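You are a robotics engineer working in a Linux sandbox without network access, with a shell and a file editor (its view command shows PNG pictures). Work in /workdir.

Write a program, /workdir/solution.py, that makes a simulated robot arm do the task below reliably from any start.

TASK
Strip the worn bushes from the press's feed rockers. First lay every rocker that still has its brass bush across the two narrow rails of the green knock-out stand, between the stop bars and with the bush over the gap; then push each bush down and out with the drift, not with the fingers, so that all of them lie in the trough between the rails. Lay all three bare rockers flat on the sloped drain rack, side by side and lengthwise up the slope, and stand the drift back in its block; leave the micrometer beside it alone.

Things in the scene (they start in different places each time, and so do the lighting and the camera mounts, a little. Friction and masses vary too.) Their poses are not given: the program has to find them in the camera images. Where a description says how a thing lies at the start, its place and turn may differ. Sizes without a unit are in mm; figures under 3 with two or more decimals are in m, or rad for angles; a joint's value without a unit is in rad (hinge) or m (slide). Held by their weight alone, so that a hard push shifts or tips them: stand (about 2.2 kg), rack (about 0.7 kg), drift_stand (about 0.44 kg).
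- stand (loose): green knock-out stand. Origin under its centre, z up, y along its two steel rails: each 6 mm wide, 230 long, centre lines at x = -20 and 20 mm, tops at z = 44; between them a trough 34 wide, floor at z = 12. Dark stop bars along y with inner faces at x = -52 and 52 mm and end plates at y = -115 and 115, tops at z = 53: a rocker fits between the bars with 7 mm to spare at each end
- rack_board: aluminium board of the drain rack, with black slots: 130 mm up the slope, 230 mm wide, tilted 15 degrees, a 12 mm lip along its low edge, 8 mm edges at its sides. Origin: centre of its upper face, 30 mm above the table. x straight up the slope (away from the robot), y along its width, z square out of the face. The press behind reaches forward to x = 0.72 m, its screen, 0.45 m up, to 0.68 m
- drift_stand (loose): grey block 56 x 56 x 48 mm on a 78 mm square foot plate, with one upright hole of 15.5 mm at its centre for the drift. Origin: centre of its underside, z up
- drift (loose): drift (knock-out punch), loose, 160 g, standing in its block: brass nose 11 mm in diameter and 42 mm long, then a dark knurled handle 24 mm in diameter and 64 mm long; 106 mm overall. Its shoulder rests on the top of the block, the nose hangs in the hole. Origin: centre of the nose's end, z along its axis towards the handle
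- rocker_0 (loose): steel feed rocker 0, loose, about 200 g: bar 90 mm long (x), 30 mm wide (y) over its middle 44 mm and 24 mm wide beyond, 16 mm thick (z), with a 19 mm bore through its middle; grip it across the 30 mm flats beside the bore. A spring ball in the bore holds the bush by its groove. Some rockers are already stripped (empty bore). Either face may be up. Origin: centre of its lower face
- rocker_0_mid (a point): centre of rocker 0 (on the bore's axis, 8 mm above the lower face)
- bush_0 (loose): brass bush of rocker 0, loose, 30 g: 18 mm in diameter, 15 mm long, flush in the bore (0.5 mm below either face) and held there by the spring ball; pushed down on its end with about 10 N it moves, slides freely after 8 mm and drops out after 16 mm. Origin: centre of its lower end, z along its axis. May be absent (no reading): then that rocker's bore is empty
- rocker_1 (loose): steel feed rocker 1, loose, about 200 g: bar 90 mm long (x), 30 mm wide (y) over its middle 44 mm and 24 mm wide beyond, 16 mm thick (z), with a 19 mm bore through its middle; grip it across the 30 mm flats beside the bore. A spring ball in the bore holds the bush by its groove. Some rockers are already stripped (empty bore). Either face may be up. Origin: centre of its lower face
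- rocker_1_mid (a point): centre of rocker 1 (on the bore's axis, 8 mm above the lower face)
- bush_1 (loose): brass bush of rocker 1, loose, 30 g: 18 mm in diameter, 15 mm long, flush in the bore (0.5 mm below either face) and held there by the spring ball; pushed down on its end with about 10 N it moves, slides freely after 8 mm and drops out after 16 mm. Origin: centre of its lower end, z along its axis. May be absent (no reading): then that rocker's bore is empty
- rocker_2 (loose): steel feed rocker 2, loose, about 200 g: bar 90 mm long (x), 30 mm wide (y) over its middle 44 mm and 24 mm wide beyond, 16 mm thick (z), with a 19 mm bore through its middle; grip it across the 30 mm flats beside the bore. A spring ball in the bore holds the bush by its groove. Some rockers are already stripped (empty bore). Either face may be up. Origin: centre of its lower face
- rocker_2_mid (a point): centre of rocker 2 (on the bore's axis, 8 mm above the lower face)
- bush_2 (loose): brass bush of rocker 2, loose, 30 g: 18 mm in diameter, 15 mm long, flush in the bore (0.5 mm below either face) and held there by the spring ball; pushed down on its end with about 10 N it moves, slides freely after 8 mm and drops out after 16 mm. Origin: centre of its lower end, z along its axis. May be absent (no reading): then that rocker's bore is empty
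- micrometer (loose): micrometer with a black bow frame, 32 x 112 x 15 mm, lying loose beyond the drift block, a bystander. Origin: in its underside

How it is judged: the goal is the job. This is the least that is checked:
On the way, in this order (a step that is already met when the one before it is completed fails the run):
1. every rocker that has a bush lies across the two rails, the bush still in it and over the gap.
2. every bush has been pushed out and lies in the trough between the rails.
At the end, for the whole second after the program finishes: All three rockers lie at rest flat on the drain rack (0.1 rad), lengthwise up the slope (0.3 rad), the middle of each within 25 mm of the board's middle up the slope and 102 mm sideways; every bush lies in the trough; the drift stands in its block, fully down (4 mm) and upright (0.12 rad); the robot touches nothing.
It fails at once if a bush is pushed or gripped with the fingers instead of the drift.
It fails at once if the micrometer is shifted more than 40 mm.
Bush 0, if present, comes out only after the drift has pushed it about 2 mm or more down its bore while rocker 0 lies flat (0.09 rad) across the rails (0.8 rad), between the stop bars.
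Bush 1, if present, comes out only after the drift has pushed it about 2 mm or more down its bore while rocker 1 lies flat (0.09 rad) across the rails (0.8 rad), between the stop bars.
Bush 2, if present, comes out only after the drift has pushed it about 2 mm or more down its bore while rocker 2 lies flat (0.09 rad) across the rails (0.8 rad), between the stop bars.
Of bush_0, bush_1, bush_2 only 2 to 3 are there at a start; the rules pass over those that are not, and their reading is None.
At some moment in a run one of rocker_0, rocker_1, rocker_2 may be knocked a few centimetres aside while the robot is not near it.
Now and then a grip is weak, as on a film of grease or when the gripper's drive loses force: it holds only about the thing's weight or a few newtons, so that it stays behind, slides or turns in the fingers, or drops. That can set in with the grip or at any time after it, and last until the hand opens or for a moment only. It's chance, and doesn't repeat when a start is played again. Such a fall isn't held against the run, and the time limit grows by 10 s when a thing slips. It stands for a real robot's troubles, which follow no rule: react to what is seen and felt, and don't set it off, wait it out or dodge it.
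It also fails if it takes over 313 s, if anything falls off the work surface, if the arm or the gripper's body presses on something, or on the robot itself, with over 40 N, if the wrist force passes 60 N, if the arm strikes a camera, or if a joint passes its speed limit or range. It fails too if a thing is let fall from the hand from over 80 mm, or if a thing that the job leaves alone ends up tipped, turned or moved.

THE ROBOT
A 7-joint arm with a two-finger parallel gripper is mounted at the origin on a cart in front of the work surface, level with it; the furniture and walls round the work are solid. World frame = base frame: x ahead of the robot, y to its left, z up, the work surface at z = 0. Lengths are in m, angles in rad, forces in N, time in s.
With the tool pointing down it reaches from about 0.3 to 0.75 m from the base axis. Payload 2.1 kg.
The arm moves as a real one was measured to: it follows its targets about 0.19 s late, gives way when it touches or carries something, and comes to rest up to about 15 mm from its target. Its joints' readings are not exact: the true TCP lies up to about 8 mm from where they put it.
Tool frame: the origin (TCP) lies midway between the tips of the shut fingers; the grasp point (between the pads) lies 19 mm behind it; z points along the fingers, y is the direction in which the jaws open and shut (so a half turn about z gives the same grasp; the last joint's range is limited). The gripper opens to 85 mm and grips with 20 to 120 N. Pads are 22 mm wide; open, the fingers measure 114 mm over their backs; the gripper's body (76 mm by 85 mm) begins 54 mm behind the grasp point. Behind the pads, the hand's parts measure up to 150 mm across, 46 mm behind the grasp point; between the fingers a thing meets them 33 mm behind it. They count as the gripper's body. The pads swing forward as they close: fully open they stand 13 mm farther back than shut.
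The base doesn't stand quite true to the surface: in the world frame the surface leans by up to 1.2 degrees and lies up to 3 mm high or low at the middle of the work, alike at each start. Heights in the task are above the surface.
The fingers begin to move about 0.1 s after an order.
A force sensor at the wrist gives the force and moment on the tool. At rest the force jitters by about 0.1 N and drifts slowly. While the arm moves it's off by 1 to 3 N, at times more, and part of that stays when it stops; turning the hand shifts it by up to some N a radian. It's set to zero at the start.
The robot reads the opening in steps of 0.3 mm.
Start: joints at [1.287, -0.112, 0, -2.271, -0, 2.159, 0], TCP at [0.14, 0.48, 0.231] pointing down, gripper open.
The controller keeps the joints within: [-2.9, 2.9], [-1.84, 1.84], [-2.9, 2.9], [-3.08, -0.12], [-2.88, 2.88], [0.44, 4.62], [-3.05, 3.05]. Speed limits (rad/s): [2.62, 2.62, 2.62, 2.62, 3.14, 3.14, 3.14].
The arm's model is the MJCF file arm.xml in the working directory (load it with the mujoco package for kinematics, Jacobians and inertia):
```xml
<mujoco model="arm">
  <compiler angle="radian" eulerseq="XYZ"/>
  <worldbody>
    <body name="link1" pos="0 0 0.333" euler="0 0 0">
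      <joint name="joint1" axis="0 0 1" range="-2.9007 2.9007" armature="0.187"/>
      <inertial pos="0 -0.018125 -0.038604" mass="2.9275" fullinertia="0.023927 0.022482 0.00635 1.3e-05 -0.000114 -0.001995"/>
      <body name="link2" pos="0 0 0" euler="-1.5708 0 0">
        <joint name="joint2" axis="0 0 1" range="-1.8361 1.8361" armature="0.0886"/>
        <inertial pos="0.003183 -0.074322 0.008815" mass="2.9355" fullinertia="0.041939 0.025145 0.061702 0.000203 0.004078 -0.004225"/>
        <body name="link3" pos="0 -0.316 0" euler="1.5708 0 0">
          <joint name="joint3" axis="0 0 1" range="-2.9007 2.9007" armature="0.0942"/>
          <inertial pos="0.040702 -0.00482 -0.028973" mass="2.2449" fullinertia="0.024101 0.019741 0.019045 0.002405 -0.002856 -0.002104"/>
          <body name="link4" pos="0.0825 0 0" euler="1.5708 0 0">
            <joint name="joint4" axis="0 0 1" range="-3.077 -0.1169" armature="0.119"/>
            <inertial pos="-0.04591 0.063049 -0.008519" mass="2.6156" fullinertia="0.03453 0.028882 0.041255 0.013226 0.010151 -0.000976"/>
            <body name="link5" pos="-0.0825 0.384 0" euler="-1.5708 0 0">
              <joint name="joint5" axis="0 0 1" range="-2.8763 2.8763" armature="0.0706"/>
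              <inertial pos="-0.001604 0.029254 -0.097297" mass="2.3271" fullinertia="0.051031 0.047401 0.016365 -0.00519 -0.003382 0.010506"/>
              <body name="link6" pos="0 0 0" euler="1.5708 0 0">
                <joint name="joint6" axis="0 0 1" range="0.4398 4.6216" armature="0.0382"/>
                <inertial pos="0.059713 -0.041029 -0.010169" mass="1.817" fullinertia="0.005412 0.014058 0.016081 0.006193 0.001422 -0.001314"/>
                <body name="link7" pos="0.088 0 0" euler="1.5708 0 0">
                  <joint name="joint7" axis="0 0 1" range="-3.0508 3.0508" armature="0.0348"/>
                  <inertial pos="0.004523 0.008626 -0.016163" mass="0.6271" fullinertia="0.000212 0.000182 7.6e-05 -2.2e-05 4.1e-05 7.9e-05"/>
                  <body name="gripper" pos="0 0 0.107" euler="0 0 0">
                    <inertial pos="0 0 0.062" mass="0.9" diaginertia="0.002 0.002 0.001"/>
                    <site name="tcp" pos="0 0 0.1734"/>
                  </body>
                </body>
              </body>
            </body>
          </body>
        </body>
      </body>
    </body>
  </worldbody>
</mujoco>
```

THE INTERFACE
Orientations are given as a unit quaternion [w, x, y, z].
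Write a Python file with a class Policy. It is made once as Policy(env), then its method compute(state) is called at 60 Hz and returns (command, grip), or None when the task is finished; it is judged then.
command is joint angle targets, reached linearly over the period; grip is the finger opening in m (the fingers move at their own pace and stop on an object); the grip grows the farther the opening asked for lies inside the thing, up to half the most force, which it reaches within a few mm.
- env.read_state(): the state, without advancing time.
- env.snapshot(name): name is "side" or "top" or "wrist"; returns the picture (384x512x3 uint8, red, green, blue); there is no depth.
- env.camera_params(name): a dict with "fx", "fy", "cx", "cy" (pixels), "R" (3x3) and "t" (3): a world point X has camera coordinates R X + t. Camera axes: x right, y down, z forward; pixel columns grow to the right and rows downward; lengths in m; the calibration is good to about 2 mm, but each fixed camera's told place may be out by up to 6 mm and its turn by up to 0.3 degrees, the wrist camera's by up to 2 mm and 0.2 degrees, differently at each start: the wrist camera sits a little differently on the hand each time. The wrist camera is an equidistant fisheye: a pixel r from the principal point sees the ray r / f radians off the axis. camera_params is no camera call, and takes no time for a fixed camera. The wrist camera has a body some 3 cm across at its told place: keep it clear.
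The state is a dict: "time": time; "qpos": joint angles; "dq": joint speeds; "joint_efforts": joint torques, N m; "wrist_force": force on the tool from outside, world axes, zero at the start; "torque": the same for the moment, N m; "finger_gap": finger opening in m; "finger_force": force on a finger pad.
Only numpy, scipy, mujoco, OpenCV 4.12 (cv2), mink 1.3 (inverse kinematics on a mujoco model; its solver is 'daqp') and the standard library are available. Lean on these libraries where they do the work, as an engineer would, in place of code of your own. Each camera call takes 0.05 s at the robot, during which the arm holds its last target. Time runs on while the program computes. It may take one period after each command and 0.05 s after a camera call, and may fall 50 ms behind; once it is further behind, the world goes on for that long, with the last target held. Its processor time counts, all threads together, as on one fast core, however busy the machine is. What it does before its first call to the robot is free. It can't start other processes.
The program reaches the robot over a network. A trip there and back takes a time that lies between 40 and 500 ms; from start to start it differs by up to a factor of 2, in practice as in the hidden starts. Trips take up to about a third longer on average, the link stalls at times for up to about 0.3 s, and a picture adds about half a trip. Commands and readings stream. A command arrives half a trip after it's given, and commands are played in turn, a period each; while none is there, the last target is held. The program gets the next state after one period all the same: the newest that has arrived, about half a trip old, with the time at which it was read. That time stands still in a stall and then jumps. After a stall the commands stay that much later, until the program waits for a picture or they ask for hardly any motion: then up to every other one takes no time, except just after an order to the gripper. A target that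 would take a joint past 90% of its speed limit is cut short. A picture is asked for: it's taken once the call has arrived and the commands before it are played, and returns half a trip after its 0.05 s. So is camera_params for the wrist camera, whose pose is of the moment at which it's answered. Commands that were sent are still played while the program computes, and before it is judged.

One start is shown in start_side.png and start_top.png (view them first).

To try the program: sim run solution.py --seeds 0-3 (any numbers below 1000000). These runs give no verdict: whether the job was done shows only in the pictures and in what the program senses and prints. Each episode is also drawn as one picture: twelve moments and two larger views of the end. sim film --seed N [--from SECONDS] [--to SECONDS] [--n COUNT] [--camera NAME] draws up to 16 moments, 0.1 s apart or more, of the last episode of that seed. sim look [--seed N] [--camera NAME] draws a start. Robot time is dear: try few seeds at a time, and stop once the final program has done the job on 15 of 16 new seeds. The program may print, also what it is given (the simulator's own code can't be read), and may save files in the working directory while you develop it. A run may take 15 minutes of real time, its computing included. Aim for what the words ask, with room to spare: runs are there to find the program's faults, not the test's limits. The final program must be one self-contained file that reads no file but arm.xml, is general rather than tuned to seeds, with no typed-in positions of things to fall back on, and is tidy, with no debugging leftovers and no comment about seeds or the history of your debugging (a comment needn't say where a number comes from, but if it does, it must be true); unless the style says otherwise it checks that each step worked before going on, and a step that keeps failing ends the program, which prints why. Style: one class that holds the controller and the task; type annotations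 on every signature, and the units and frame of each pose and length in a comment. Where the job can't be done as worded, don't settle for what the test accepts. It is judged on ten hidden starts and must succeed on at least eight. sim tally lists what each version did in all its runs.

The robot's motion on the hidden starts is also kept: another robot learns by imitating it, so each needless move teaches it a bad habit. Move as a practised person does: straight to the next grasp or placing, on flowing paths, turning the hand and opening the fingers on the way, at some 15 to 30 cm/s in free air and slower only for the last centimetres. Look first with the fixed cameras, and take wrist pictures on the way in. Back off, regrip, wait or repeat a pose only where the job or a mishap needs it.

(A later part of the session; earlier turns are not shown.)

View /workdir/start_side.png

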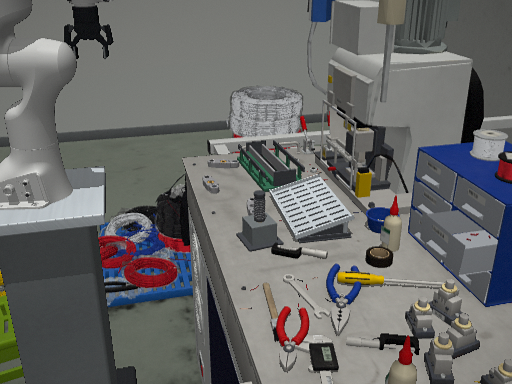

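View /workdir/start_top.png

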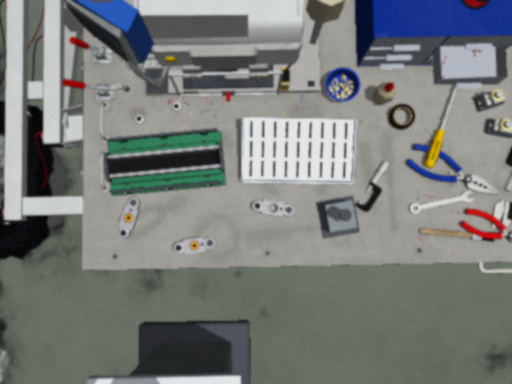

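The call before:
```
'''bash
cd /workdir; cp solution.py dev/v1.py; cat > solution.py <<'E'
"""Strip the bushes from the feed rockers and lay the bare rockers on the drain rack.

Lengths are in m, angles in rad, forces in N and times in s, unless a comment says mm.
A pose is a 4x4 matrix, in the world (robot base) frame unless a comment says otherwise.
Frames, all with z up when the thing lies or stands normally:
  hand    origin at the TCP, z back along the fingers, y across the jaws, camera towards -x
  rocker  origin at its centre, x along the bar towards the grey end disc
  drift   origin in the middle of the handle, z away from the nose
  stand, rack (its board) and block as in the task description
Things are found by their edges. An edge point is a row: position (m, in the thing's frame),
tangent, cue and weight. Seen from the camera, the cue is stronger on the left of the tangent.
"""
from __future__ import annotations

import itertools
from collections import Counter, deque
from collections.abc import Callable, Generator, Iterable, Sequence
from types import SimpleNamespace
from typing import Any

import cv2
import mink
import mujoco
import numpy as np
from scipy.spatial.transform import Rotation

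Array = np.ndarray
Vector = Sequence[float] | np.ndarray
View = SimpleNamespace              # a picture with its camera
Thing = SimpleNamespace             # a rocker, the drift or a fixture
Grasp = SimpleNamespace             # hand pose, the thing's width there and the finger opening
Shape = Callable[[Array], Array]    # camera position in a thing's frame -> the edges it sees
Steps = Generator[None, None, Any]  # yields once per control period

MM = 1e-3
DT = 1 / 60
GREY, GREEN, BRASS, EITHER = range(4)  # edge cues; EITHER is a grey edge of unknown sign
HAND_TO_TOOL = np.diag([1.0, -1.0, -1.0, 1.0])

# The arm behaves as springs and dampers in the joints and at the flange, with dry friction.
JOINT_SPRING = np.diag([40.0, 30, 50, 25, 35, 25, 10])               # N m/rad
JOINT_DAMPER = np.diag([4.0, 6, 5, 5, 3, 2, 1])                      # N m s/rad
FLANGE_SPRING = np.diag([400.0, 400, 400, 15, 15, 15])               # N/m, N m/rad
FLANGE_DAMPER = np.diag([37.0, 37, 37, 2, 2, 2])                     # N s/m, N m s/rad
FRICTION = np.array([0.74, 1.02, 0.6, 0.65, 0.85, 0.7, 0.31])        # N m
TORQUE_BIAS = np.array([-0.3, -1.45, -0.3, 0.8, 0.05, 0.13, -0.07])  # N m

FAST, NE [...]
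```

    def brass_in_bore(self, view: View, pose: Array) -> float:
        """The share of a rocker's bore that shows brass at about the depth at which a bush sits."""
        points = self.ring((0, 0, np.copysign(5, self.eye(view, pose)[2])), 6.3, 24, BRASS)[:, :3]
        pixels = self.project(view, self.apply(pose, points))
        return float(np.mean(self.sample(view.cues, pixels[:, None])[:, 0, BRASS] > 0.4))

    def slot_contrast(self, view: View, rack: Array) -> float:
        """How well a rack at this pose shows dark slots in an evenly bright board."""
        x, y, across = np.meshgrid(np.linspace(-0.05, 0.05, 21), np.arange(-4, 5) * RACK_PITCH,
                                   (-0.012, -0.007, 0, 0.007, 0.012))
        points = self.apply(rack, np.stack([x, y + across, 0 * x], axis=-1).reshape(-1, 5, 3))
        grey = np.log(self.sample(view.cues, self.project(view, points))[..., GREY] + 25)
        board = np.delete(grey, 2, axis=1)
        return float(np.mean(np.clip(board.min(axis=1) - grey[:, 2], 0, 0.4) - np.clip(np.ptp(board, axis=1), 0, 0.4)))

    def survey(self) -> str | None:
        """Find everything in a picture from above; returns what is missing, if anything."""
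        view = self.first_view = self.look("top")
        table, askew = self.pose((*WORK_CENTRE, 0)), self.yaws(-0.36, 0.36, 0.03)
        in_plane = (0.01, 0.01, 1e-4, 1e-3, 1e-3, 0.1)

        rough, score = self.search(view, self.stand_shape, table, WORK_REACH, askew)[0]
        if score < 0.45:
            return "the stand"
        self.stand.pose, _ = self.fit([view], self.stand_shape, rough, in_plane, (3, 2))
        self.stand_at_first = self.stand.pose[:3, 3]
        self.cover(view, self.stand.pose, self.lattice((-55, -118, 0), (55, 118, 53)))

        slope = self.pose((0, 0, RACK_HEIGHT), pitch=-RACK_SLOPE)
        rough, score = self.search(view, self.rack_shape, table, WORK_REACH, [turn @ slope for turn in askew])[0]
        if score < 0.35:
            return "the rack"
        rack, _ = self.fit([view], self.rack_shape, rough, in_plane, (2, 2))
        self.rack.pose = max((rack @ self.pose((0, column * RACK_PITCH, 0)) for column in range(-2, 3)),
                             key=lambda pose: self.slot_contrast(view, pose))
        self.cover(view, self.rack.pose, self.lattice((-63, -113, 0), (63, 113, 0)))

        plates = self.search(view, self.plate_shape, table, WORK_REACH, self.yaws(0, np.pi / 2, 0.08), 4)
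        self.block.pose, score = max((self.search(view, self.block_shape, plate, 0.008, self.yaws(-0.04, 0.04, 0.04))[0]
                                      for plate, _ in plates), key=lambda hit: hit[1])
        if score < 0.35:
            return "the drift's block"
        self.drift.pose = self.standing()
        self.cover(view, self.block.pose, self.lattice((-39, -39, 0), (39, 39, 48)))

        for pose, score in self.search(view, self.rocker_shape, self.raised(table, ROCKER_HALF), WORK_REACH,
                                       self.yaws(0, np.pi, 0.08), 12):
            if score > 0.35 and all(np.linalg.norm(pose[:2, 3] - other[:2, 3]) > 0.04 for other in self.spare_places):
                rocker = self.rockers[len(self.spare_places)]
                rocker.pose, rocker.bush = pose, self.brass_in_bore(view, pose) > 0.5
                self.spare_places.append(pose)
                if len(self.spare_places) == len(self.rockers):
                    return None
        return "three rockers"

    def locate(self, view: View, fixture: Thing) -> bool:
        """Update a fixture's pose from a wrist picture; False if it has never been seen from close by."""
        for reach in (0.011, 0.035) if fixture.seen else (0.035,):
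            rough, _ = self.search(view, fixture.shape, fixture.pose, reach, self.yaws(-0.025, 0.025, 0.025))[0]
            pose, match = self.fit([view], fixture.shape, rough, (0.01, 0.01, 0.01, 0.005, 0.005, 0.05))
            if match > 0.4:
                fixture.pose, fixture.seen = pose, True
                break
        return fixture.seen

    def spot(self, view: View, thing: Thing) -> None:
        """Update the pose of a loose thing that is in sight in a wrist picture, or mark it as lost."""
        if self.measure(view, thing.shape, thing.pose, 2)[:, 8].sum() < 0.5 * thing.shape(self.eye(view, thing.pose))[:, 7].sum():
            return
        flat = thing is not self.drift and abs(thing.pose[2, 2]) > 0.9
        plane = thing.pose if flat else self.pose(thing.pose[:3, 3])
        attitude = np.linalg.inv(plane) @ thing.pose
        stages = [(0.024, self.yaws(-0.14, 0.14, 0.07), 1)] + flat * [(0.08, self.yaws(-1.54, 1.54, 0.07), 6)]
        others = [other.pose[:3, 3] for other in self.rockers
                  if other is not thing and other is not self.held and not other.lost]
        for reach, turns, count in stages:
            for rough, _ in self.search(view, thing.shape, plane, reach, [turn @ attitude for turn in turns], count):
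                pose, match = self.fit_thing([view], thing, rough, (0.01, 0.01, 0.01, 0.01, 0.02, 0.05))
                if match > (0.5 if flat else 0.3) and all(np.linalg.norm(pose[:3, 3] - other) > 0.015 for other in others):
                    thing.pose, thing.seen, thing.lost = pose, True, False
                    if flat and self.brass_in_bore(view, pose) > 0.7:
                        thing.bush = True
                    return
        thing.lost = True

    def spot_near(self, view: View, position: Array, radius: float) -> None:
        """Update all the rockers that lie within a radius of a world position."""
        for rocker in self.rockers:
            if rocker is not self.held and np.linalg.norm(rocker.pose[:2, 3] - position[:2]) < radius:
                self.spot(view, rocker)

    def check_grip(self, view: View) -> bool:
        """Update the held thing's pose in the hand from a wrist picture, and mask the thing out."""
        thing = self.held
        if thing is self.drift and self.tilt(self.grasp.in_hand) < 0.2:
            spread = (0.001, 0.002, 0.004, 0.005, 0.02, 1e-4)
        else:
            spread = (0.005, 0.003, 0.005, 0.02, 0.05, 0.02)
        pose, match = self.fit([view], thing.shape, view.hand @ self.grasp.in_hand, spread, (7, 5, 3, 2))
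        if match < 0.45:  # it has slid down between the pads or turned about them
            pads = self.pose((0, 0, 0.02 if thing is self.drift else 0.006))
            slips = [self.pose((0, 0, -slide)) @ pads @ self.pose(pitch=turn) @ np.linalg.inv(pads) @ self.grasp.in_hand
                     for slide in np.arange(0, 0.045 if thing is self.drift else 0.013, 0.006)
                     for turn in np.arange(-1.2, 1.21, 0.1)]
            rough, _ = self.search(view, thing.shape, view.hand, (0.012, 0.003), slips)[0]
            pose, match = self.fit_thing([view], thing, rough, (0.005, 0.003, 0.005, 0.02, 0.05, 0.02))
        if match > 0.35:
            self.in_hand = np.linalg.inv(view.hand) @ pose
        self.cover(view, view.hand @ self.in_hand, thing.hull)
        return match > 0.35

    def find(self, thing: Thing) -> Steps:
        """Find a fallen thing, however it lies: first from above, then in two wrist pictures."""
        yield from self.travel(self.home)
        view = self.look("top")
        view.to_camera = view.to_camera @ self.pose(self.stand_at_first - self.stand.pose[:3, 3])
        change = cv2.GaussianBlur(np.log((view.cues[..., GREY] + 25) / (self.first_view.cues[..., GREY] + 25)), (0, 0), 1)
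        view.clear = cv2.dilate((abs(change - np.median(change)) > 0.07).astype(np.uint8), None, iterations=3)
        for other in (*self.rockers, self.drift):
            if not other.lost:
                self.cover(view, other.pose, 0.8 * other.hull)

        if thing is self.drift:  # (pitch, roll) of the ways it may lie, the likelier ones first
            axis, turns = 2, self.yaws(0, 2 * np.pi, 0.08)
            coarse = [(pitch, 0) for pitch in (np.pi / 2, 1.1, 0.7, 0.3)]
            groups = [[(pitch, 0) for pitch in (np.pi / 2, 1.85, 1.3, 1.05, 0.8, 0.55, 0.3, 0.1)]]
        else:
            axis, turns = 0, self.yaws(0, np.pi, 0.08)
            coarse = list(itertools.product((0, 0.6), (0, 0.6, np.pi / 2)))
            groups = [list(itertools.product((0, -0.35, 0.35, -0.7, 0.7), rolls))
                      for rolls in ((0, -0.6, 0.6), (np.pi / 2,))]
        attitudes = [turn @ self.pose(pitch=pitch, roll=roll) for pitch, roll in coarse for turn in turns]
        for rough, _ in self.search(view, thing.shape, self.pose((*WORK_CENTRE, 0.03)), WORK_REACH, attitudes, 3):
            views = []
            for side in (1, -1):
                yield from self.travel(self.pose((min(rough[0, 3] + 0.04, 0.62), rough[1, 3] + side * 0.04, 0.16)))
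                views.append(self.look("wrist"))
            yaw = np.arctan2(rough[1, axis], rough[0, axis])
            span, step = (0.24, 0.08) if abs(rough[2, axis]) < 0.6 else (np.pi, 0.2)
            near = self.yaws(yaw - span, yaw + span, step)
            for group in groups:
                hits = []
                for z, (pitch, roll) in itertools.product(np.arange(0.012, 0.115, 0.02), group):
                    plane = self.pose((*self.seen_at(rough[:3, 3], self.eye(view, np.eye(4)), z), z))
                    hits += self.search(views[0], thing.shape, plane, 0.015,
                                        [turn @ self.pose(pitch=pitch, roll=roll) for turn in near])
                spread = (0.01, 0.01, 0.01, 0.15, 0.15, 0.15)
                fits = [self.fit_thing(views, thing, self.fit_thing(views[:1], thing, pose, spread)[0], spread)
                        for pose, _ in sorted(hits, key=lambda hit: -hit[1])[:12]]
                pose, match = max(fits, key=lambda hit: hit[1])
                if match > (0.3 if thing is self.drift else 0.45):
                    thing.pose, thing.seen, thing.lost = pose, True, False
                    return

    # ---------------------------------------------------------------- planning

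    def build_solids(self) -> None:
        """A model of the things and the hand as boxes and rods, for clearances; mm, each in its own frame."""
        def box(*corners: float) -> str:
            low, high = np.reshape(corners, (2, 3)) * MM
            return '<geom type="box" pos="{} {} {}" size="{} {} {}"/>'.format(*(low + high) / 2, *abs(high - low) / 2)

        def rod(radius: float, bottom: float, top: float) -> str:
            return f'<geom type="cylinder" fromto="0 0 {bottom * MM} 0 0 {top * MM}" size="{radius * MM}"/>'

        rocker = box(-22, -15, -8, 22, 15, 8) + box(-44, -12, -8, 44, 12, 8)
        finger = box(-11, 0, 0, 11, 9, 38) + box(-12, 4, 9, 12, 15, 50) + box(-19, 8, 38, 19, 30, 70)
        solids = {
            "table": box(-1000, -1000, -50, 1000, 1000, 0),
            "press": box(720, -1000, 0, 1000, 1000, 900) + box(680, -1000, 450, 1000, 1000, 900),
            "stand": box(-57, -120, 0, 57, 120, 12) + "".join(
                box(s * 17, -115, 12, s * 23, 115, 44) + box(s * 52, -117, 12, s * 57, 117, 53)
                + box(-32, s * 115, 12, 32, s * 121, 53) for s in (-1, 1)),
            "rack": box(-65, -115, -10, 65, 115, 0) + box(-69, -119, -4, -65, 119, 12) + "".join(
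                box(-65, s * 115, -4, 65, s * 119, 8) for s in (-1, 1)),
            "block": box(-39, -39, 0, 39, 39, 7) + box(-28, -28, 0, 28, 28, 48),
            "drift": rod(5.5, -74, -32) + rod(12, -32, 32),
            "rocker 1": rocker, "rocker 2": rocker, "rocker 3": rocker, "left": finger, "right": finger,
            "hand": box(-20, -75, 52, 20, 75, 90) + box(-38, -43, 73, 38, 43, 173) + rod(48, 173, 380)
            + box(-99, -3, 122, -38, 37, 173),
        }
        bodies = "".join(f'<body name="{name}"><freejoint name="{name}"/>{geoms}</body>' for name, geoms in solids.items())
        self.solids = mujoco.MjModel.from_xml_string(
            f'<mujoco><default><geom margin="0.006"/></default><worldbody>{bodies}</worldbody></mujoco>')
        self.layout = mujoco.MjData(self.solids)

    def put_solid(self, name: str, pose: Array) -> None:
        """Place one of the solids."""
        place = self.layout.joint(name).qpos
        place[:3] = pose[:3, 3]
        mujoco.mju_mat2Quat(place[3:], pose[:3, :3].flatten())

    def arrange_solids(self, subject: Thing) -> None:
        """Place the solids as the things lie; if the subject lies on the table, it gives the table's height."""
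        table, lowest = self.stand.pose[2, 3], self.apply(subject.pose, subject.hull)[:, 2].min()
        self.put_solid("table", self.pose((0, 0, lowest if lowest < table + 0.008 else table)))
        for thing in (self.stand, self.rack, self.block, self.drift, *self.rockers):
            away = thing is self.held or getattr(thing, "lost", False)
            self.put_solid(thing.name, self.shifted(thing.pose, (0, 0, -1 * away)))

    def clearance(self, movers: dict[str, Array]) -> float:
        """The least distance, up to 6 mm, from the named solids at the given poses to all the others."""
        before = self.layout.qpos.copy()
        for name in ("hand", "left", "right"):
            self.layout.joint(name).qpos[2] = 9
        for name, pose in movers.items():
            self.put_solid(name, pose)
        mujoco.mj_kinematics(self.solids, self.layout)
        mujoco.mj_collision(self.solids, self.layout)
        self.layout.qpos[:] = before
        moving = np.isin(self.solids.geom_bodyid[self.layout.contact.geom], [self.solids.body(name).id for name in movers])
        return float(self.layout.contact.dist[moving[:, 0] != moving[:, 1]].min(initial=0.006))

    def hand_solids(self, hand: Array, opening: float) -> dict[str, Array]:
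        """Poses of the hand's solids."""
        left, right = (self.shifted(hand, side * opening / 2 * hand[:3, 1]) for side in (1, -1))
        return {"hand": hand, "left": left, "right": right * (-1, -1, 1, 1)}

    def reachable(self, goal: Array) -> bool:
        """Whether the arm gets from the end of its path to a hand pose without a joint's limit or a lurch."""
        target = self.coordinates(goal)
        if self.tilt(goal) < 0.35 and abs(target[3]) < 1.8:
            return True
        arm = mink.Configuration(self.model, self.arm.q)
        for waypoint in np.linspace(self.path[-1], target, 24):
            before = arm.q
            self.follow(arm, waypoint)
            if abs(arm.q - before).max() > 0.3:
                return False
        return bool(np.linalg.norm(self.reach_task.compute_error(arm)) < 0.003)

    def rocker_grasps(self) -> SimpleNamespace:
        """All the ways to grip a rocker: hand poses in its frame, widths, openings and drawbacks."""
        rows = []
        for roll, lean, flip, play in itertools.product(np.arange(4) * np.pi / 2, np.arange(-3, 4) * 0.3,
                                                        (0, np.pi), (0.016, 0.008)):
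            if round(np.cos(roll)):  # across the flats or across an end
                places = [(x, 0.030 if abs(x) < 0.022 else 0.024, depth) for depth in (0.0045, 0.0015, -0.0015)
                          for x in (0, -0.01, 0.01, -0.018, 0.018, -0.035, 0.035)]
            else:                    # across the faces, well clear of the bush
                places = [(x, 0.016, depth) for depth in (0.002, -0.003) for x in (-0.03, 0.03) if abs(lean) < 0.4]
            turn = self.pose(roll=roll) @ self.pose(pitch=lean) @ self.pose(yaw=flip)
            rows += [(self.raised(self.shifted(turn, (x, 0, 0)), -depth), width, width + play,
                      25 * abs(x) + 80 * (0.0045 - depth) + 1.5 * abs(lean) - 25 * play) for x, width, depth in places]
        hands, widths, openings, drawbacks = map(np.array, zip(*rows))
        return SimpleNamespace(hands=hands, widths=widths, openings=openings, drawbacks=drawbacks)

    def drift_grasps(self) -> SimpleNamespace:
        """All the ways to grip the drift's handle: hand poses in its frame, widths, openings and drawbacks."""
        rows = []
        for spin, lean in itertools.product(np.arange(24) * np.pi / 12, np.arange(-6, 7) * 0.2):
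            turn = self.pose(yaw=spin, pitch=lean)
            rows += [(self.raised(self.shifted(turn, (0, 0, z)), -depth), 0.024, 0.024 + play,
                      20 * abs(z) + 30 * (0.015 - depth) + 1.2 * abs(lean) + 0.6 * (lean < -0.3) - 20 * play)
                     for z in (0, 0.015, -0.015) for depth in (0.015, 0.008, 0.004) for play in (0.022, 0.008)]
        hands, widths, openings, drawbacks = map(np.array, zip(*rows))
        return SimpleNamespace(hands=hands, widths=widths, openings=openings, drawbacks=drawbacks)

    def plan_grasp(self, thing: Thing) -> Grasp | None:
        """The plainest grasp of a thing that the hand can come down to freely."""
        self.arrange_solids(thing)
        hands = thing.pose @ thing.grasps.hands
        turn = np.arccos(np.clip(hands[:, :3, 0] @ self.stand.pose[:3, 0], -1, 1))
        cost = thing.grasps.drawbacks + 0.1 * turn + 2 * (1 - hands[:, 2, 2])
        if thing is self.drift:  # level jaws roll it least
            cost += abs(hands[:, 2, 1])
        for index in np.argsort(cost):
            hand, opening = hands[index], thing.grasps.openings[index]
            if (hand[2, 2] > np.cos(0.85)
                    and all(self.clearance(self.hand_solids(self.raised(hand, height), opening)) > 0.001
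                            for height in (0, 0.015, 0.035, 0.06)) and self.reachable(hand)):
                return Grasp(hand=hand, width=thing.grasps.widths[index], opening=opening)
        return None

    def seat(self, fixture: Thing, y: float) -> Array:
        """The pose in which a rocker is to lie at a y of the stand or the rack."""
        x, z = (0, RAIL_TOP) if fixture is self.stand else (-0.010, 0)
        return fixture.pose @ self.pose((x, y, z + ROCKER_HALF))

    def seats(self, fixture: Thing, near: Array) -> list[Array]:
        """Poses for a rocker on the stand or the rack: the three regular ones first, then by nearness."""
        y_near = self.apply(np.linalg.inv(fixture.pose), near)[1]
        numbers = sorted(range(-13, 14), key=lambda n: (n % 10 != 0, abs(n / 10 * SPACING - y_near)))
        return [self.seat(fixture, n / 10 * SPACING) for n in numbers]

    def plan_placing(self, targets: Iterable[Array]) -> Grasp | None:
        """The hand's pose and opening to leave the held rocker at the first of the poses that has room."""
        self.arrange_solids(self.stand_in(self.held))
        targets = list(targets)
        for (play, room), target in itertools.product(((0.016, 0.003), (0.008, 0.0005)), targets):
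            hand = max((flip @ np.linalg.inv(self.in_hand) for flip in self.flips(target)),
                       key=lambda hand: 3 * hand[2, 2] + hand[:3, 0] @ self.stand.pose[:3, 0])
            lifted = self.shifted(hand, 0.0035 * target[:3, 2])
            solids = self.hand_solids(lifted, self.grasp.width + play) | {self.held.name: lifted @ self.in_hand}
            if self.tilt(hand) < 0.85 and self.clearance(solids) > room and self.reachable(hand):
                return Grasp(hand=hand, opening=self.grasp.width + play, target=target)
        return None

    def spare_poses(self) -> list[Array]:
        """Poses in which the held rocker could be left on the table: level, or else as near to it as may be."""
        poses, table = [], self.stand.pose[2, 3]
        for slant, place in itertools.product((0, 0.3, 0.6, 0.8), self.spare_places):
            for yaw, (pitch, roll) in itertools.product((0, np.pi / 2), {(slant, 0), (-slant, 0), (0, slant), (0, -slant)}):
                pose = self.pose((min(place[0, 3], self.stand.pose[0, 3] - 0.13), place[1, 3], 0), yaw, pitch, roll)
                poses.append(self.shifted(pose, (0, 0, table - self.apply(pose, self.held.hull)[:, 2].min())))
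        return poses

    def plan_slide(self, rocker: Thing) -> list[Array]:
        """Rocker poses along which to slide it, from where it lies to where there is room to grip it."""
        fixture = self.support(rocker.pose)
        frame = self.pose(rocker.pose[:3, 3]) if fixture is None else fixture.pose
        start = self.lying(rocker.pose, frame)
        if fixture is None:
            ends = [self.shifted(start, distance * turn[:3, 0]) for distance in (0.02, 0.04)
                    for turn in self.yaws(0, 5.8, np.pi / 6)]
        else:
            ends = [np.linalg.inv(frame) @ seat for seat in self.seats(fixture, rocker.pose[:3, 3])]
        self.arrange_solids(rocker)
        self.put_solid(rocker.name, self.pose((0, 0, -1)))
        first, options = self.coordinates(start), []
        for end in ends:
            room = self.clearance(self.hand_solids(frame @ end, 0.046))
            last = np.r_[end[:2, 3], first[2], self.coordinates(end)[3], 0, 0]
            for share in (0, 0.5, 1):  # of the turn that is made on the way there
                via = np.r_[last[:3], first[3] + share * (last[3] - first[3]), 0, 0]
                track = np.vstack([np.linspace(first, via, 5)[2:], np.linspace(via, last, 4)[1:]])
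                squeeze = min(self.clearance({rocker.name: self.raised(frame @ self.pose(at[:3], *at[3:]), 0.004)})
                              for at in track)
                options.append((0.05 * np.linalg.norm(last[:2] - first[:2]) - room - squeeze, via, last))
        _, via, last = min(options, key=lambda option: option[0])
        return [frame @ self.pose(at[:3], *at[3:]) for at in (first, via, last)]

    # ---------------------------------------------------------------- the state of the job

    def support(self, pose: Array) -> Thing | None:
        """The stand or the rack if a pose is over it, else None for the table."""
        for fixture in (self.stand, self.rack):
            if np.all(abs(self.apply(np.linalg.inv(fixture.pose), pose[:3, 3])[:2]) < (0.06, 0.115)):
                return fixture
        return None

    def standing(self) -> Array:
        """Pose of the drift when it is fully down in its block, facing as the stand does."""
        yaw = self.coordinates(self.stand.pose)[3] - self.coordinates(self.block.pose)[3]
        return self.block.pose @ self.pose((0, 0, BLOCK_TOP - SHOULDER), yaw)

    def in_block(self) -> bool:
        """Whether the drift's pose is that of standing in its block."""
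        local = np.linalg.inv(self.standing()) @ self.drift.pose
        return bool(not self.drift.lost and np.linalg.norm(local[:3, 3]) < 0.009 and self.tilt(local) < 0.2)

    def in_place(self, rocker: Thing) -> bool:
        """Whether a rocker lies as it should for now: on the rails if it has a bush, else on the rack."""
        if rocker.lost or not rocker.seen or rocker is self.held:
            return False
        local = self.lying(rocker.pose, self.seat(self.stand if rocker.bush else self.rack, 0))
        x, y, z, yaw = self.coordinates(local)[:4]
        along = abs(x) < 0.0065 and abs(yaw) < 0.5 if rocker.bush else -0.016 < x < 0.03 and abs(yaw) < 0.2
        return bool(along and abs(y) < 0.098 and abs(z) < 0.005 and self.tilt(local) < 0.07)

    def note_drop(self) -> None:
        """Note where the thing that has slipped out of the hand is likely to be."""
        thing, self.held, self.load, self.touching = self.held, None, 0.0, False
        thing.seen, falling = False, self.hand() @ self.in_hand
        if np.linalg.norm(falling[:2, 3] - thing.pose[:2, 3]) < 0.03:
            return
        if thing is self.drift:
            thing.pose = self.standing()
            thing.lost = np.linalg.norm(falling[:2, 3] - thing.pose[:2, 3]) > 0.02
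            if thing.lost:  # keep clear of it as if it stood on the stand
                thing.pose = self.pose((*falling[:2, 3], RAIL_TOP - NOSE_END))
            return
        fixture = self.support(falling)
        frame = self.raised(self.stand.pose, ROCKER_HALF) if fixture is None else self.seat(fixture, 0)
        x, y, _, yaw = self.coordinates(self.lying(falling, frame))[:4]
        thing.pose = frame @ self.pose((x, y, 0), yaw)

    # ---------------------------------------------------------------- steps; each returns its trouble, if any

    def pick(self, thing: Thing) -> Steps:
        """Look at a rocker or the drift from close by and, unless it is fine where it is, grip it."""
        if thing.lost:
            yield from self.find(thing)
            if thing.lost:
                return "it is nowhere to be found"
            if thing is self.drift and self.in_block():
                thing.pose = self.standing()
        grasp = self.plan_grasp(thing) or Grasp(hand=self.pose(thing.pose[:3, 3]), opening=0.046)
        top = self.apply(thing.pose, thing.hull)[:, 2].max()
        height = max(self.stand.pose[2, 3] + CLEAR_HEIGHT, top + 0.025) - grasp.hand[2, 3]
        hover = self.raised(grasp.hand, height / grasp.hand[2, 2])
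        self.opening = grasp.opening
        yield from self.travel(hover)

        view = self.look("wrist")
        if thing is self.drift and self.in_block():
            self.locate(view, self.block)
            thing.pose, thing.seen = self.standing(), True
            thing.lost = self.search(view, self.head_shape, self.block.pose, 0.004, [np.eye(4)])[0][1] < 0.25
        else:
            thing.seen = False
            self.spot(view, thing)
            thing.lost |= not thing.seen
            for other in self.rockers:
                if other is not thing and np.linalg.norm(other.pose[:2, 3] - thing.pose[:2, 3]) < 0.12:
                    self.spot(view, other)
        if thing.lost:
            return "it is not where it was"
        if self.next_step()[1] is not thing and (self.in_block() if thing is self.drift else self.in_place(thing)):
            return None

        grasp = self.plan_grasp(thing)
        if grasp is None:
            if thing is not self.drift and abs(thing.pose[2, 2]) > 0.93:
                yield from self.slide(thing)
            return "there was no room for the fingers"
        offset = np.linalg.inv(grasp.hand) @ hover
        if np.linalg.norm(offset[:2, 3]) > 0.028 or np.trace(offset[:3, :3]) < 1 + 2 * np.cos(0.3):
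            return "it has moved"
        self.opening = grasp.opening
        if not (yield from self.lower(grasp.hand, 0.022)):
            return "the fingers met something"
        if not (yield from self.grip(thing, grasp)):
            yield from self.release(grasp.opening)
            return "the fingers got no firm hold"
        return None

    def slide(self, rocker: Thing) -> Steps:
        """Press the fingertips on a rocker's two ends, clear of its bore, and slide it to a free place."""
        track = self.plan_slide(rocker)
        hands = min(([pose @ self.pose((0, 0, ROCKER_HALF - 0.004), yaw) for pose in track]
                     for yaw in (-np.pi / 2, np.pi / 2)),
                    key=lambda hands: max(abs(self.coordinates(hand)[3]) for hand in hands))
        self.opening = 0.056
        yield from self.travel(self.raised(hands[0], 0.045))
        self.touching = True
        height = yield from self.touch_down(hands[0], 0.015)
        self.load = -9.0
        yield from self.rest(15)
        for hand in hands[1:]:
            yield from self.move(self.raised(hand, height), 0.05)
        yield from self.rest()
        self.load = 0.0
        yield from self.rest(12)
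        self.touching = False
        rocker.pose, rocker.seen = track[-1], False

    def lay(self, rocker: Thing) -> Steps:
        """Lay the held rocker on the stand if it has its bush, else on the rack."""
        if self.weak and np.linalg.norm(self.hand()[:2, 3] - self.grasp.hand[:2, 3]) < 0.025:
            yield from self.move(self.raised(self.grasp.hand, 0.03), NEAR)
            yield from self.rest()
            yield from self.touch_down(self.grasp.hand, 0.02)
            yield from self.release(self.grasp.opening)
            return "put it back for a better grip"
        fixture = self.stand if rocker.bush else self.rack
        placing = self.plan_placing(self.seats(fixture, rocker.pose[:3, 3]))
        if placing is not None:
            rise = (0.04 if rocker.bush else 0.055) * placing.target[:3, 2]
            if not (yield from self.travel(self.shifted(placing.hand, rise), self.weakens)):
                return "the grip is weak"
            view = self.look("wrist")
            known = self.check_grip(view)
            if not self.locate(view, fixture):
                return f"the {fixture.name} is not to be seen"
            self.spot_near(view, fixture.pose[:3, 3], 0.12)
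            placing = self.plan_placing(self.seats(fixture, placing.target[:3, 3])) if known else None
        aside = placing is None
        if aside:
            placing = self.plan_placing(self.spare_poses())
            if placing is None:
                return "there is nowhere to put it"
        offset = np.linalg.inv(placing.hand) @ self.waypoint()
        if aside or np.linalg.norm(offset[:2, 3]) > 0.028 or self.tilt(offset) > 0.2:
            yield from self.travel(self.shifted(placing.hand, (0, 0, 0.045)))
        height = yield from self.touch_down(placing.hand, 0.04 if aside else 0.014)
        yield from self.release(placing.opening)
        if aside or abs(height) > 0.006:
            rocker.seen = False
            return "laid it aside for now" if aside else "it did not land as expected"
        rocker.pose = placing.target
        return None

    def aim(self, frame: Array, position: Vector, yaw: float = 0.0) -> Array:
        """Hand pose that holds the drift along a frame's z, the nose's end at a position in that frame."""
        return frame @ self.pose(np.add(position, (0, 0, -NOSE_END)), yaw) @ np.linalg.inv(self.in_hand)

    def punch(self, rocker: Thing) -> Steps:
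        """Push a seated rocker's bush out with the held drift."""
        def above_bore(height: float, aside: float = 0.0) -> Array:
            centre = self.apply(np.linalg.inv(self.stand.pose), rocker.pose[:3, 3])
            return self.aim(self.stand.pose, centre + (0, aside, ROCKER_HALF + height))

        # Look from a little to one side, where the nose does not hide the rocker.
        side = np.sign((self.path[-1][:3] - rocker.pose[:3, 3]) @ self.stand.pose[:3, 1])
        if not (yield from self.travel(above_bore(0.028, side * 0.022), self.weakens)):
            return "the grip is weak"
        view = self.look("wrist")
        self.check_grip(view)
        self.locate(view, self.stand)
        self.spot_near(view, self.stand.pose[:3, 3], 0.12)
        if not all(self.in_place(other) for other in self.rockers if other.bush):
            return "a rocker has left its seat"
        if not self.fit_to_punch():
            return "the drift has shifted in the fingers"

        # A bush that resists bends the soft arm, so the stroke may have to be ordered deeper.
        jammed, bore = self.resistance(self.stand.pose, 25), above_bore(0)
        yield from self.move(above_bore(0.014), NEAR)
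        yield from self.move(bore, SLOW, jammed)
        self.touching = True
        yield from self.move(above_bore(-0.018), 0.045, jammed)
        yield from self.rest(int((0.45 + self.trip) / DT), lambda: self.height_above(bore) < -0.012)
        yield from self.move(above_bore(-0.05), TOUCH, lambda: jammed() or self.height_above(bore) < -0.012)
        through = self.height_above(bore) < -0.012
        yield from self.move(above_bore(0.008), NEAR)
        self.touching = False
        if not through:
            return "the bush did not give way"
        rocker.bush = False
        return None

    def fit_to_punch(self) -> bool:
        """Whether the drift sits firmly and straight in the hand."""
        return not self.weak and self.tilt(self.in_hand) < 0.2 and self.in_hand[2, 3] > -0.005

    def return_drift(self) -> Steps:
        """Stand the held drift in its block, tilting the hand if the drift sits askew in it."""
        def above_hole(height: float) -> Array:
            return self.aim(self.standing(), (*feel, SHOULDER + height), yaw)

        feel = np.array([(0, 0), (0, 0), (2.5, 0), (-2.5, 0), (0, 2.5), (0, -2.5)][self.misses % 6]) * MM
        self.arrange_solids(self.drift)
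        turn = self.path[-1][3] if self.tilt(self.in_hand) > 0.2 else 0.0
        for yaw in sorted(np.arange(-8, 8) * np.pi / 8, key=lambda yaw: abs(yaw - turn)):
            if (all(self.clearance(self.hand_solids(above_hole(height), 0.046)) > 0.003 for height in (-0.042, 0.03))
                    and self.reachable(above_hole(0.033))):
                break
        else:
            return "the hand cannot hold it upright over the block"
        yield from self.travel(self.shifted(above_hole(0.033), (0.012, 0, 0)))
        view = self.look("wrist")
        self.check_grip(view)
        self.locate(view, self.block)

        yield from self.move(above_hole(0.016), NEAR)
        height = yield from self.touch_down(above_hole(NOSE_END - SHOULDER), 0.055)
        if height > 0.027:
            self.misses += 1
            return "it missed the hole"
        self.misses = 0
        yield from self.release(0.046)
        self.drift.pose, self.drift.seen = self.standing(), abs(height) < 0.006
        return None

    def inspect(self) -> Steps:
        """Draw the hand back from the rack and check the rockers on it."""
        y = np.clip(self.apply(np.linalg.inv(self.rack.pose), self.path[-1][:3])[1], -SPACING, SPACING)
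        yield from self.travel(self.raised(self.seat(self.rack, y), 0.08))
        view = self.look("wrist")
        self.locate(view, self.rack)
        for rocker in self.rockers:
            rocker.seen = False
            self.spot(view, rocker)
        return None if all(map(self.in_place, self.rockers)) else "a rocker is out of place"

    # ---------------------------------------------------------------- the job

    def next_step(self) -> tuple[str, Thing | None]:
        """The first thing that is still to be done, and to what."""
        def nearest(rockers: list[Thing]) -> Thing:
            return min(rockers, key=lambda rocker: np.linalg.norm(rocker.pose[:3, 3] - self.path[-1][:3]))

        astray = [rocker for rocker in self.rockers if not self.in_place(rocker)]
        bushed = [rocker for rocker in self.rockers if rocker.bush]
        unseated = [rocker for rocker in astray if rocker.bush]
        if self.held is self.drift:
            if bushed and not unseated and self.fit_to_punch():
                return "punch", nearest(bushed)
            return "return", self.drift
        if self.held is not None:
            return "lay", self.held
        if not (self.drift.seen and self.in_block()) or (bushed and not unseated):
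            return "pick", self.drift
        if not astray:
            return "inspect", None
        # A rocker that is out of place where the others are to go is put right first.
        due, fixture = (unseated, self.stand) if bushed else (astray, self.rack)
        in_the_way = [rocker for rocker in due if rocker.lost or self.support(rocker.pose) is fixture]
        return "pick", nearest(in_the_way or due)

    def watch(self, step: Steps) -> Steps:
        """Carry out a step, but break it off if the fingers shut on the place of the held thing."""
        while self.held is None or self.state["finger_gap"] > self.grasp.width - 0.006:
            try:
                next(step)
            except StopIteration as end:
                return end.value
            yield
        self.note_drop()
        return "it slipped out"

    def job(self) -> Steps:
        """Always do the first thing that is still to be done; returns how the job ended."""
        self.home = self.hand()
        self.arm.update(self.state["qpos"])
        self.planned.extend([self.arm.q] * self.planned.maxlen)
        self.path.extend([self.coordinates(self.home)] * BLEND)
        asked = self.state["time"]
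        self.lens = {camera: self.env.camera_params(camera) for camera in ("top", "wrist")}
        self.mount[:3, :3], self.mount[:3, 3] = self.lens["wrist"]["R"], self.lens["wrist"]["t"]
        self.mount = self.mount @ self.home
        self.trip = float(np.clip(self.env.read_state()["time"] - asked, 0.07, 0.6))
        if missing := self.survey():
            return f"Stopped: cannot find {missing}."

        steps = {"pick": self.pick, "lay": self.lay, "punch": self.punch,
                 "return": lambda _: self.return_drift(), "inspect": lambda _: self.inspect()}
        attempts: Counter[str] = Counter()
        while True:
            verb, thing = self.next_step()
            name = verb if thing is None else f"{verb} {thing.name}"
            trouble = yield from self.watch(steps[verb](thing))
            attempts[name] += 1
            if trouble:
                print(f"{self.state['time']:.1f} s, {name}: {trouble}")
            elif verb == "inspect":
                return "Done: the bushes are out, the rockers are on the rack and the drift is in its block."
            if attempts[name] > TRIES:
                return f"Stopped: '{name}' keeps failing ({trouble or 'it does not last'})."
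E
sed -i 's/self.arrange_solids(self.stand_in(self.held))/self.arrange_solids(self.held)/' solution.py
python - <<'E'
s=open('/workdir/dev/mk.py').read()
a=s.index("    def fit(s,view"); b=s.index("    def compute(s,st)")
s=s[:a]+'''    def fit(s,views,shape,pose,*a):
        r=super().fit(views,shape,pose,*a); s.lastm=r[1]
        for v in views: s.F.append((v.id,shape(s.eye(v,r[0])),r[0],r[1]))
        return r
    def fit_thing(s,*a):
        r=super().fit_thing(*a); s.lastm=r[1]; return r
    def locate(s,view,f):
        g0=f.pose.copy(); r=super().locate(view,f); s.ev(f"  locate {f.name} {show(f.pose)} m {s.lastm:.2f} d {(f.pose-g0)[:3,3]*1000}"); return r
    def spot(s,view,k):
        g=k.pose.copy(); s.lastm=-1; super().spot(view,k); f=s.support(k.pose); loc=f" on {f.name} {show(s.lying(k.pose,f.pose))}" if f and k is not s.drift else ''
        s.ev(f"  spot {k.name} {'LOST' if k.lost else ''} {show(k.pose)} m {s.lastm:.2f} d {(k.pose-g)[:3,3]*1000} brass {s.brass_in_bore(view,k.pose):.2f}{loc}")
    def find(s,k):
        s.ev(f'FIND {k.name}'); yield from super().find(k); s.ev(f"  found {not k.lost} {show(k.pose)} z-axis {k.pose[:3,2]*100}")
    def check_grip(s,view):
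        g=s.in_hand.copy(); r=super().check_grip(view); s.ev(f"  in_hand {r} {show(s.in_hand)} m {s.lastm:.2f} was {show(g)}"); return r
    def plan_grasp(s,k):
        g=super().plan_grasp(k)
        if g is None or abs(g.opening-.046)>1e-6 or s.tilt(g.hand)>.1 or s.tilt(k.pose)>.1: s.ev(f"  grasp {g and (show(g.hand),show(np.linalg.inv(k.pose)@g.hand),g.opening)}")
        return g
    def plan_slide(s,k):
        r=super().plan_slide(k); s.ev('SLIDE '+' > '.join(map(show,r))); return r
    def grip(s,t,g):
        r=yield from super().grip(t,g); s.ev(f"grip {t.name} {r} gap {s.state['finger_gap']*1000:.1f} ff {s.state['finger_force']:.0f} F {s.state['wrist_force']} err {(s.hand()[:3,3]-s.path[-1][:3])*1000}"); return r
    def touch_down(s,g,*a):
        r=yield from super().touch_down(g,*a); s.ev(f"touch {r*1000:.1f} F {s.state['wrist_force']} err {(s.hand()[:3,3]-g[:3,3])*1000}"); return r
    def lower(s,g,*a):
        r=yield from super().lower(g,*a)
        if not r: s.ev(f"BLOCKED F {s.state['wrist_force']} err {(s.hand()[:3,3]-g[:3,3])*1000}")
        return r
    def watch(s,step):
        r=yield from super().watch(step)
        if r: s.ev('TROUBLE '+r)
        return r
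    def survey(s):
        r=super().survey(); s.ev(f"trip {s.trip:.3f} stand {show(s.stand.pose)} rack {show(s.rack.pose)} block {show(s.block.pose)}")
        for k in s.rockers: s.ev(f"  {k.name} {show(k.pose)} {k.bush}")
        return r
'''+s[b:]
s=s.replace("v=super().develop(im,c); s.P.append(dict(","v=super().develop(im,c); v.id=len(s.P); s.P.append(dict(world={k.name:(k.pose.copy(),k.seen,getattr(k,'lost',0),getattr(k,'bush',0)) for k in (s.stand,s.rack,s.block,s.drift,*s.rockers)},gin=getattr(s.grasp,'in_hand',None),").replace("s.sent[-1]","s.planned[-1]")
open('/workdir/dev/mk.py','w').write(s)
E
cat > dev/replay.py <<'E'
"""re-run the vision on logged pictures of the first version"""
import sys,pickle; sys.path.insert(0,'dev')
from run import *
np.set_printoptions(suppress=True,precision=2,linewidth=200)
for tag in sys.argv[1:]:
    D=pickle.load(open(f'data/run{tag}.pkl','rb')); P=Base(None); P.lens=D['lens']; P.mount=D['mount']; ms=[]; br=[]; hd=[]
    for i,p in enumerate(D['P']):
        if p['cam']!='wrist': continue
        P.state=p['st']; v=P.develop(p['im'],'wrist'); done=[]
        if p['held']=='the drift':
            g=D['P'][i]['in_hand'] if D['P'][i-1]['held']!='the drift' else g
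            P.held=P.drift; P.grasp=Grasp(in_hand=g); P.check_grip(v); T=v.hand@P.in_hand; v=P.develop(p['im'],'wrist')
            rows=P.measure(v,P.drift_shape,T,5); ed=P.drift_shape(P.eye(v,T))
            print(tag,i,'drift',show(g),show(P.in_hand),round(P.fit([v],P.drift_shape,T,[1e-5]*6,(2,))[1],2),{z:(rows[abs(ed[:,2]-z*1e-3)<1e-4][:,6].mean().round(1),rows[abs(ed[:,2]-z*1e-3)<1e-4][:,7].mean().round(2)) for z in (-74,-32,20,32)}.__repr__().replace('np.float64',''))
        for j,ed,T,m in sorted(D['F'],key=lambda f:-f[3]):
            if j==i and m>.55 and len(ed)==66 and all(np.linalg.norm(T[:3,3]-x)>.02 for x in done):
                done.append(T[:3,3]); T2,m2=P.fit([v],P.rocker_shape,T,(.01,.01,.01,.01,.02,.05)); ms.append((m,m2,*(T2-T)[:3,3]*1e3)); br.append(P.brass_in_bore(v,T2))
            if j==i and m>.5 and abs(ed[:,2].max()-.048)<1e-4 or j==i and abs(ed[:,2].max()-.112)<1e-4: hd.append((p['held'],round(P.search(v,P.head_shape,T,.004,[np.eye(4)])[0][1],2)))
    ms=np.array(ms); print(ms.mean(0),ms.std(0),ms.min(0)); print(np.sort(br)); print(hd)
E
python dev/mk.py; export OMP_NUM_THREADS=1; python dev/replay.py 2178 1419 1199 1068
```

```text
2178 6 drift [-0.9  0.  14.1] [-0.   0.1  0. ] [-0.8 -0.4 14.5] [-0.  -0.5  0. ] 0.54 {-74: ((0.1), (0.91)), -32: ((-3.9), (0.92)), 20: ((-0.3), (0.25)), 32: ((-0.1), (0.0))}
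2178 7 drift [-0.9  0.  14.1] [-0.   0.1  0. ] [-0.8 -0.2 14.6] [-0.  -0.4  0. ] 0.53 {-74: ((0.2), (0.91)), -32: ((-3.9), (0.92)), 20: ((0.5), (0.25)), 32: ((-0.7), (0.0))}
2178 8 drift [-0.9  0.  14.1] [-0.   0.1  0. ] [-0.7 -0.6 14.6] [-0.  -0.9  0. ] 0.45 {-74: ((0.3), (0.92)), -32: ((-3.3), (0.92)), 20: ((-0.4), (0.26)), 32: ((-1.0), (0.0))}
2178 9 drift [-0.9  0.  14.1] [-0.   0.1  0. ] [ 8.8 -1.2  2.5] [-0.   3.1 -0.2] 0.63 {-74: ((0.2), (0.92)), -32: ((0.2), (0.92)), 20: ((1.3), (0.19)), 32: ((-0.3), (0.08))}
2178 10 drift [-0.9  0.  14.1] [-0.   0.1  0. ] [-0.7 -0.4 14.7] [-0.  -0.9  0. ] 0.45 {-74: ((0.3), (0.92)), -32: ((-3.2), (0.92)), 20: ((0.5), (0.25)), 32: ((-0.6), (0.03))}
[ 0.81  0.79 -0.05  0.01  0.04] [0.03 0.03 0.1  0.03 0.16] [ 0.75  0.73 -0.3  -0.03 -0.19]
[0.   0.   0.   0.   0.   0.   0.   0.   0.   0.   0.21 0.25 0.25 1.   1.   1.   1.   1.   1.   1.   1.  ]
[(None, 0.87), ('the drift', 0.16), ('the drift', 0.16), ('the drift', 0.16)]
1419 10 drift [-1.2 -0.9 13.1] [-0.1  0.1  0. ] [-1.3 -1.5 11.4] [-0.1 -0.6 -0. ] 0.47 {-74: ((0.2), (0.89)), -32: ((-3.6), (0.9)), 20: ((-0.3), (0.3)), 32: ((-2.6), (0.08))}
1419 11 drift [-1.2 -0.9 13.1] [-0.1  0.1  0. ] [-1.3 -1.5 11.5] [-0.1 -0.5 -0. ] 0.5 {-74: ((0.2), (0.89)), -32: ((-3.5), (0.9)), 20: ((-0.2), (0.3)), 32: ((-0.5), (0.16))}
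1419 12 drift [-1.2 -0.9 13.1] [-0.1  0.1  0. ] [-1.3 -1.5 11.4] [-0.1 -0.5 -0. ] 0.51 {-74: ((0.3), (0.89)), -32: ((-3.6), (0.9)), 20: ((-0.3), (0.3)), 32: ((-0.0), (0.15))}
1419 13 drift [-1.2 -0.9 13.1] [-0.1  0.1  0. ] [-1.2 -1.3 11.7] [-0.1 -0.7 -0. ] 0.49 {-74: ((0.3), (0.89)), -32: ((-3.2), (0.89)), 20: ((-0.2), (0.25)), 32: ((-0.1), (0.08))}
[ 0.76  0.74 -0.03  0.02 -0.  ] [0.06 0.07 0.09 0.05 0.2 ] [ 0.63  0.61 -0.22 -0.1  -0.61]
[0.   0.   0.   0.   0.   0.   0.   0.   0.   0.   0.25 0.25 0.29 0.29 0.33 1.   1.   1.   1.   1.   1.   1.   1.   1.   1.   1.   1.   1.   1.   1.  ]
[(None, 0.82), (None, 0.77), (None, 0.77), ('the drift', 0.29)]
1199 8 drift [-1.1 -0.5 13.7] [-0.1  0.1  0. ] [-1.1 -1.1 12.2] [-0.1 -0.3  0. ] 0.55 {-74: ((0.1), (0.9)), -32: ((-3.4), (0.91)), 20: ((0.6), (0.25)), 32: ((-1.0), (0.0))}
1199 9 drift [-1.1 -0.5 13.7] [-0.1  0.1  0. ] [-1.2 -0.9 12.3] [-0.1 -0.4  0. ] 0.56 {-74: ((0.2), (0.9)), -32: ((-3.4), (0.91)), 20: ((0.6), (0.25)), 32: ((-0.9), (0.03))}
1199 10 drift [-1.1 -0.5 13.7] [-0.1  0.1  0. ] [-1.2 -1.  12.3] [-0.1 -0.4  0. ] 0.55 {-74: ((0.2), (0.9)), -32: ((-3.5), (0.91)), 20: ((0.6), (0.25)), 32: ((-1.4), (0.0))}
1199 11 drift [-1.1 -0.5 13.7] [-0.1  0.1  0. ] [-1.2 -1.1 12.2] [-0.1 -0.3  0. ] 0.57 {-74: ((0.1), (0.9)), -32: ((-3.6), (0.91)), 20: ((0.5), (0.25)), 32: ((-1.2), (0.0))}
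[ 0.74  0.72 -0.05  0.03  0.02] [0.05 0.05 0.12 0.05 0.24] [ 0.61  0.6  -0.31 -0.06 -0.61]
[0.   0.   0.   0.   0.   0.   0.   0.   0.   0.17 0.25 0.25 0.25 0.25 1.   1.   1.   1.   1.   1.   1.   1.   1.   1.   1.   1.   1.   1.   1.  ]
[(None, 0.61), ('the drift', 0.22)]
1068 8 drift [-0.3 -0.1 12.6] [-0.   0.1  0.1] [-0.2 -2.3 12.6] [-0.  -0.4  0. ] 0.45 {-74: ((0.3), (0.89)), -32: ((-3.5), (0.9)), 20: ((0.4), (0.31)), 32: ((-2.4), (0.0))}
1068 9 drift [-0.3 -0.1 12.6] [-0.   0.1  0.1] [-0.2 -2.3 12.6] [-0.  -0.4  0. ] 0.45 {-74: ((0.3), (0.89)), -32: ((-3.5), (0.9)), 20: ((0.4), (0.31)), 32: ((0.0), (0.0))}
1068 10 drift [-0.3 -0.1 12.6] [-0.   0.1  0.1] [-0.2 -2.3 12.6] [-0.  -0.4  0. ] 0.46 {-74: ((0.2), (0.89)), -32: ((-3.6), (0.9)), 20: ((0.4), (0.31)), 32: ((-1.9), (0.0))}
1068 11 drift [-0.3 -0.1 12.6] [-0.   0.1  0.1] [-0.2 -2.3 12.6] [-0.  -0.4  0. ] 0.54 {-74: ((0.2), (0.89)), -32: ((-3.6), (0.9)), 20: ((0.4), (0.31)), 32: ((-1.7), (0.0))}
[ 0.75  0.73 -0.04  0.04  0.05] [0.06 0.06 0.11 0.05 0.19] [ 0.63  0.6  -0.31 -0.04 -0.45]
[0.   0.   0.   0.   0.   0.   0.   0.   0.   0.   0.   0.08 0.25 0.25 0.25 0.29 0.29 1.   1.   1.   1.   1.   1.   1.   1.   1.   1.   1.   1.   1.   1.   1.  ]
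[(None, 0.45), ('the drift', 0.24)]
```

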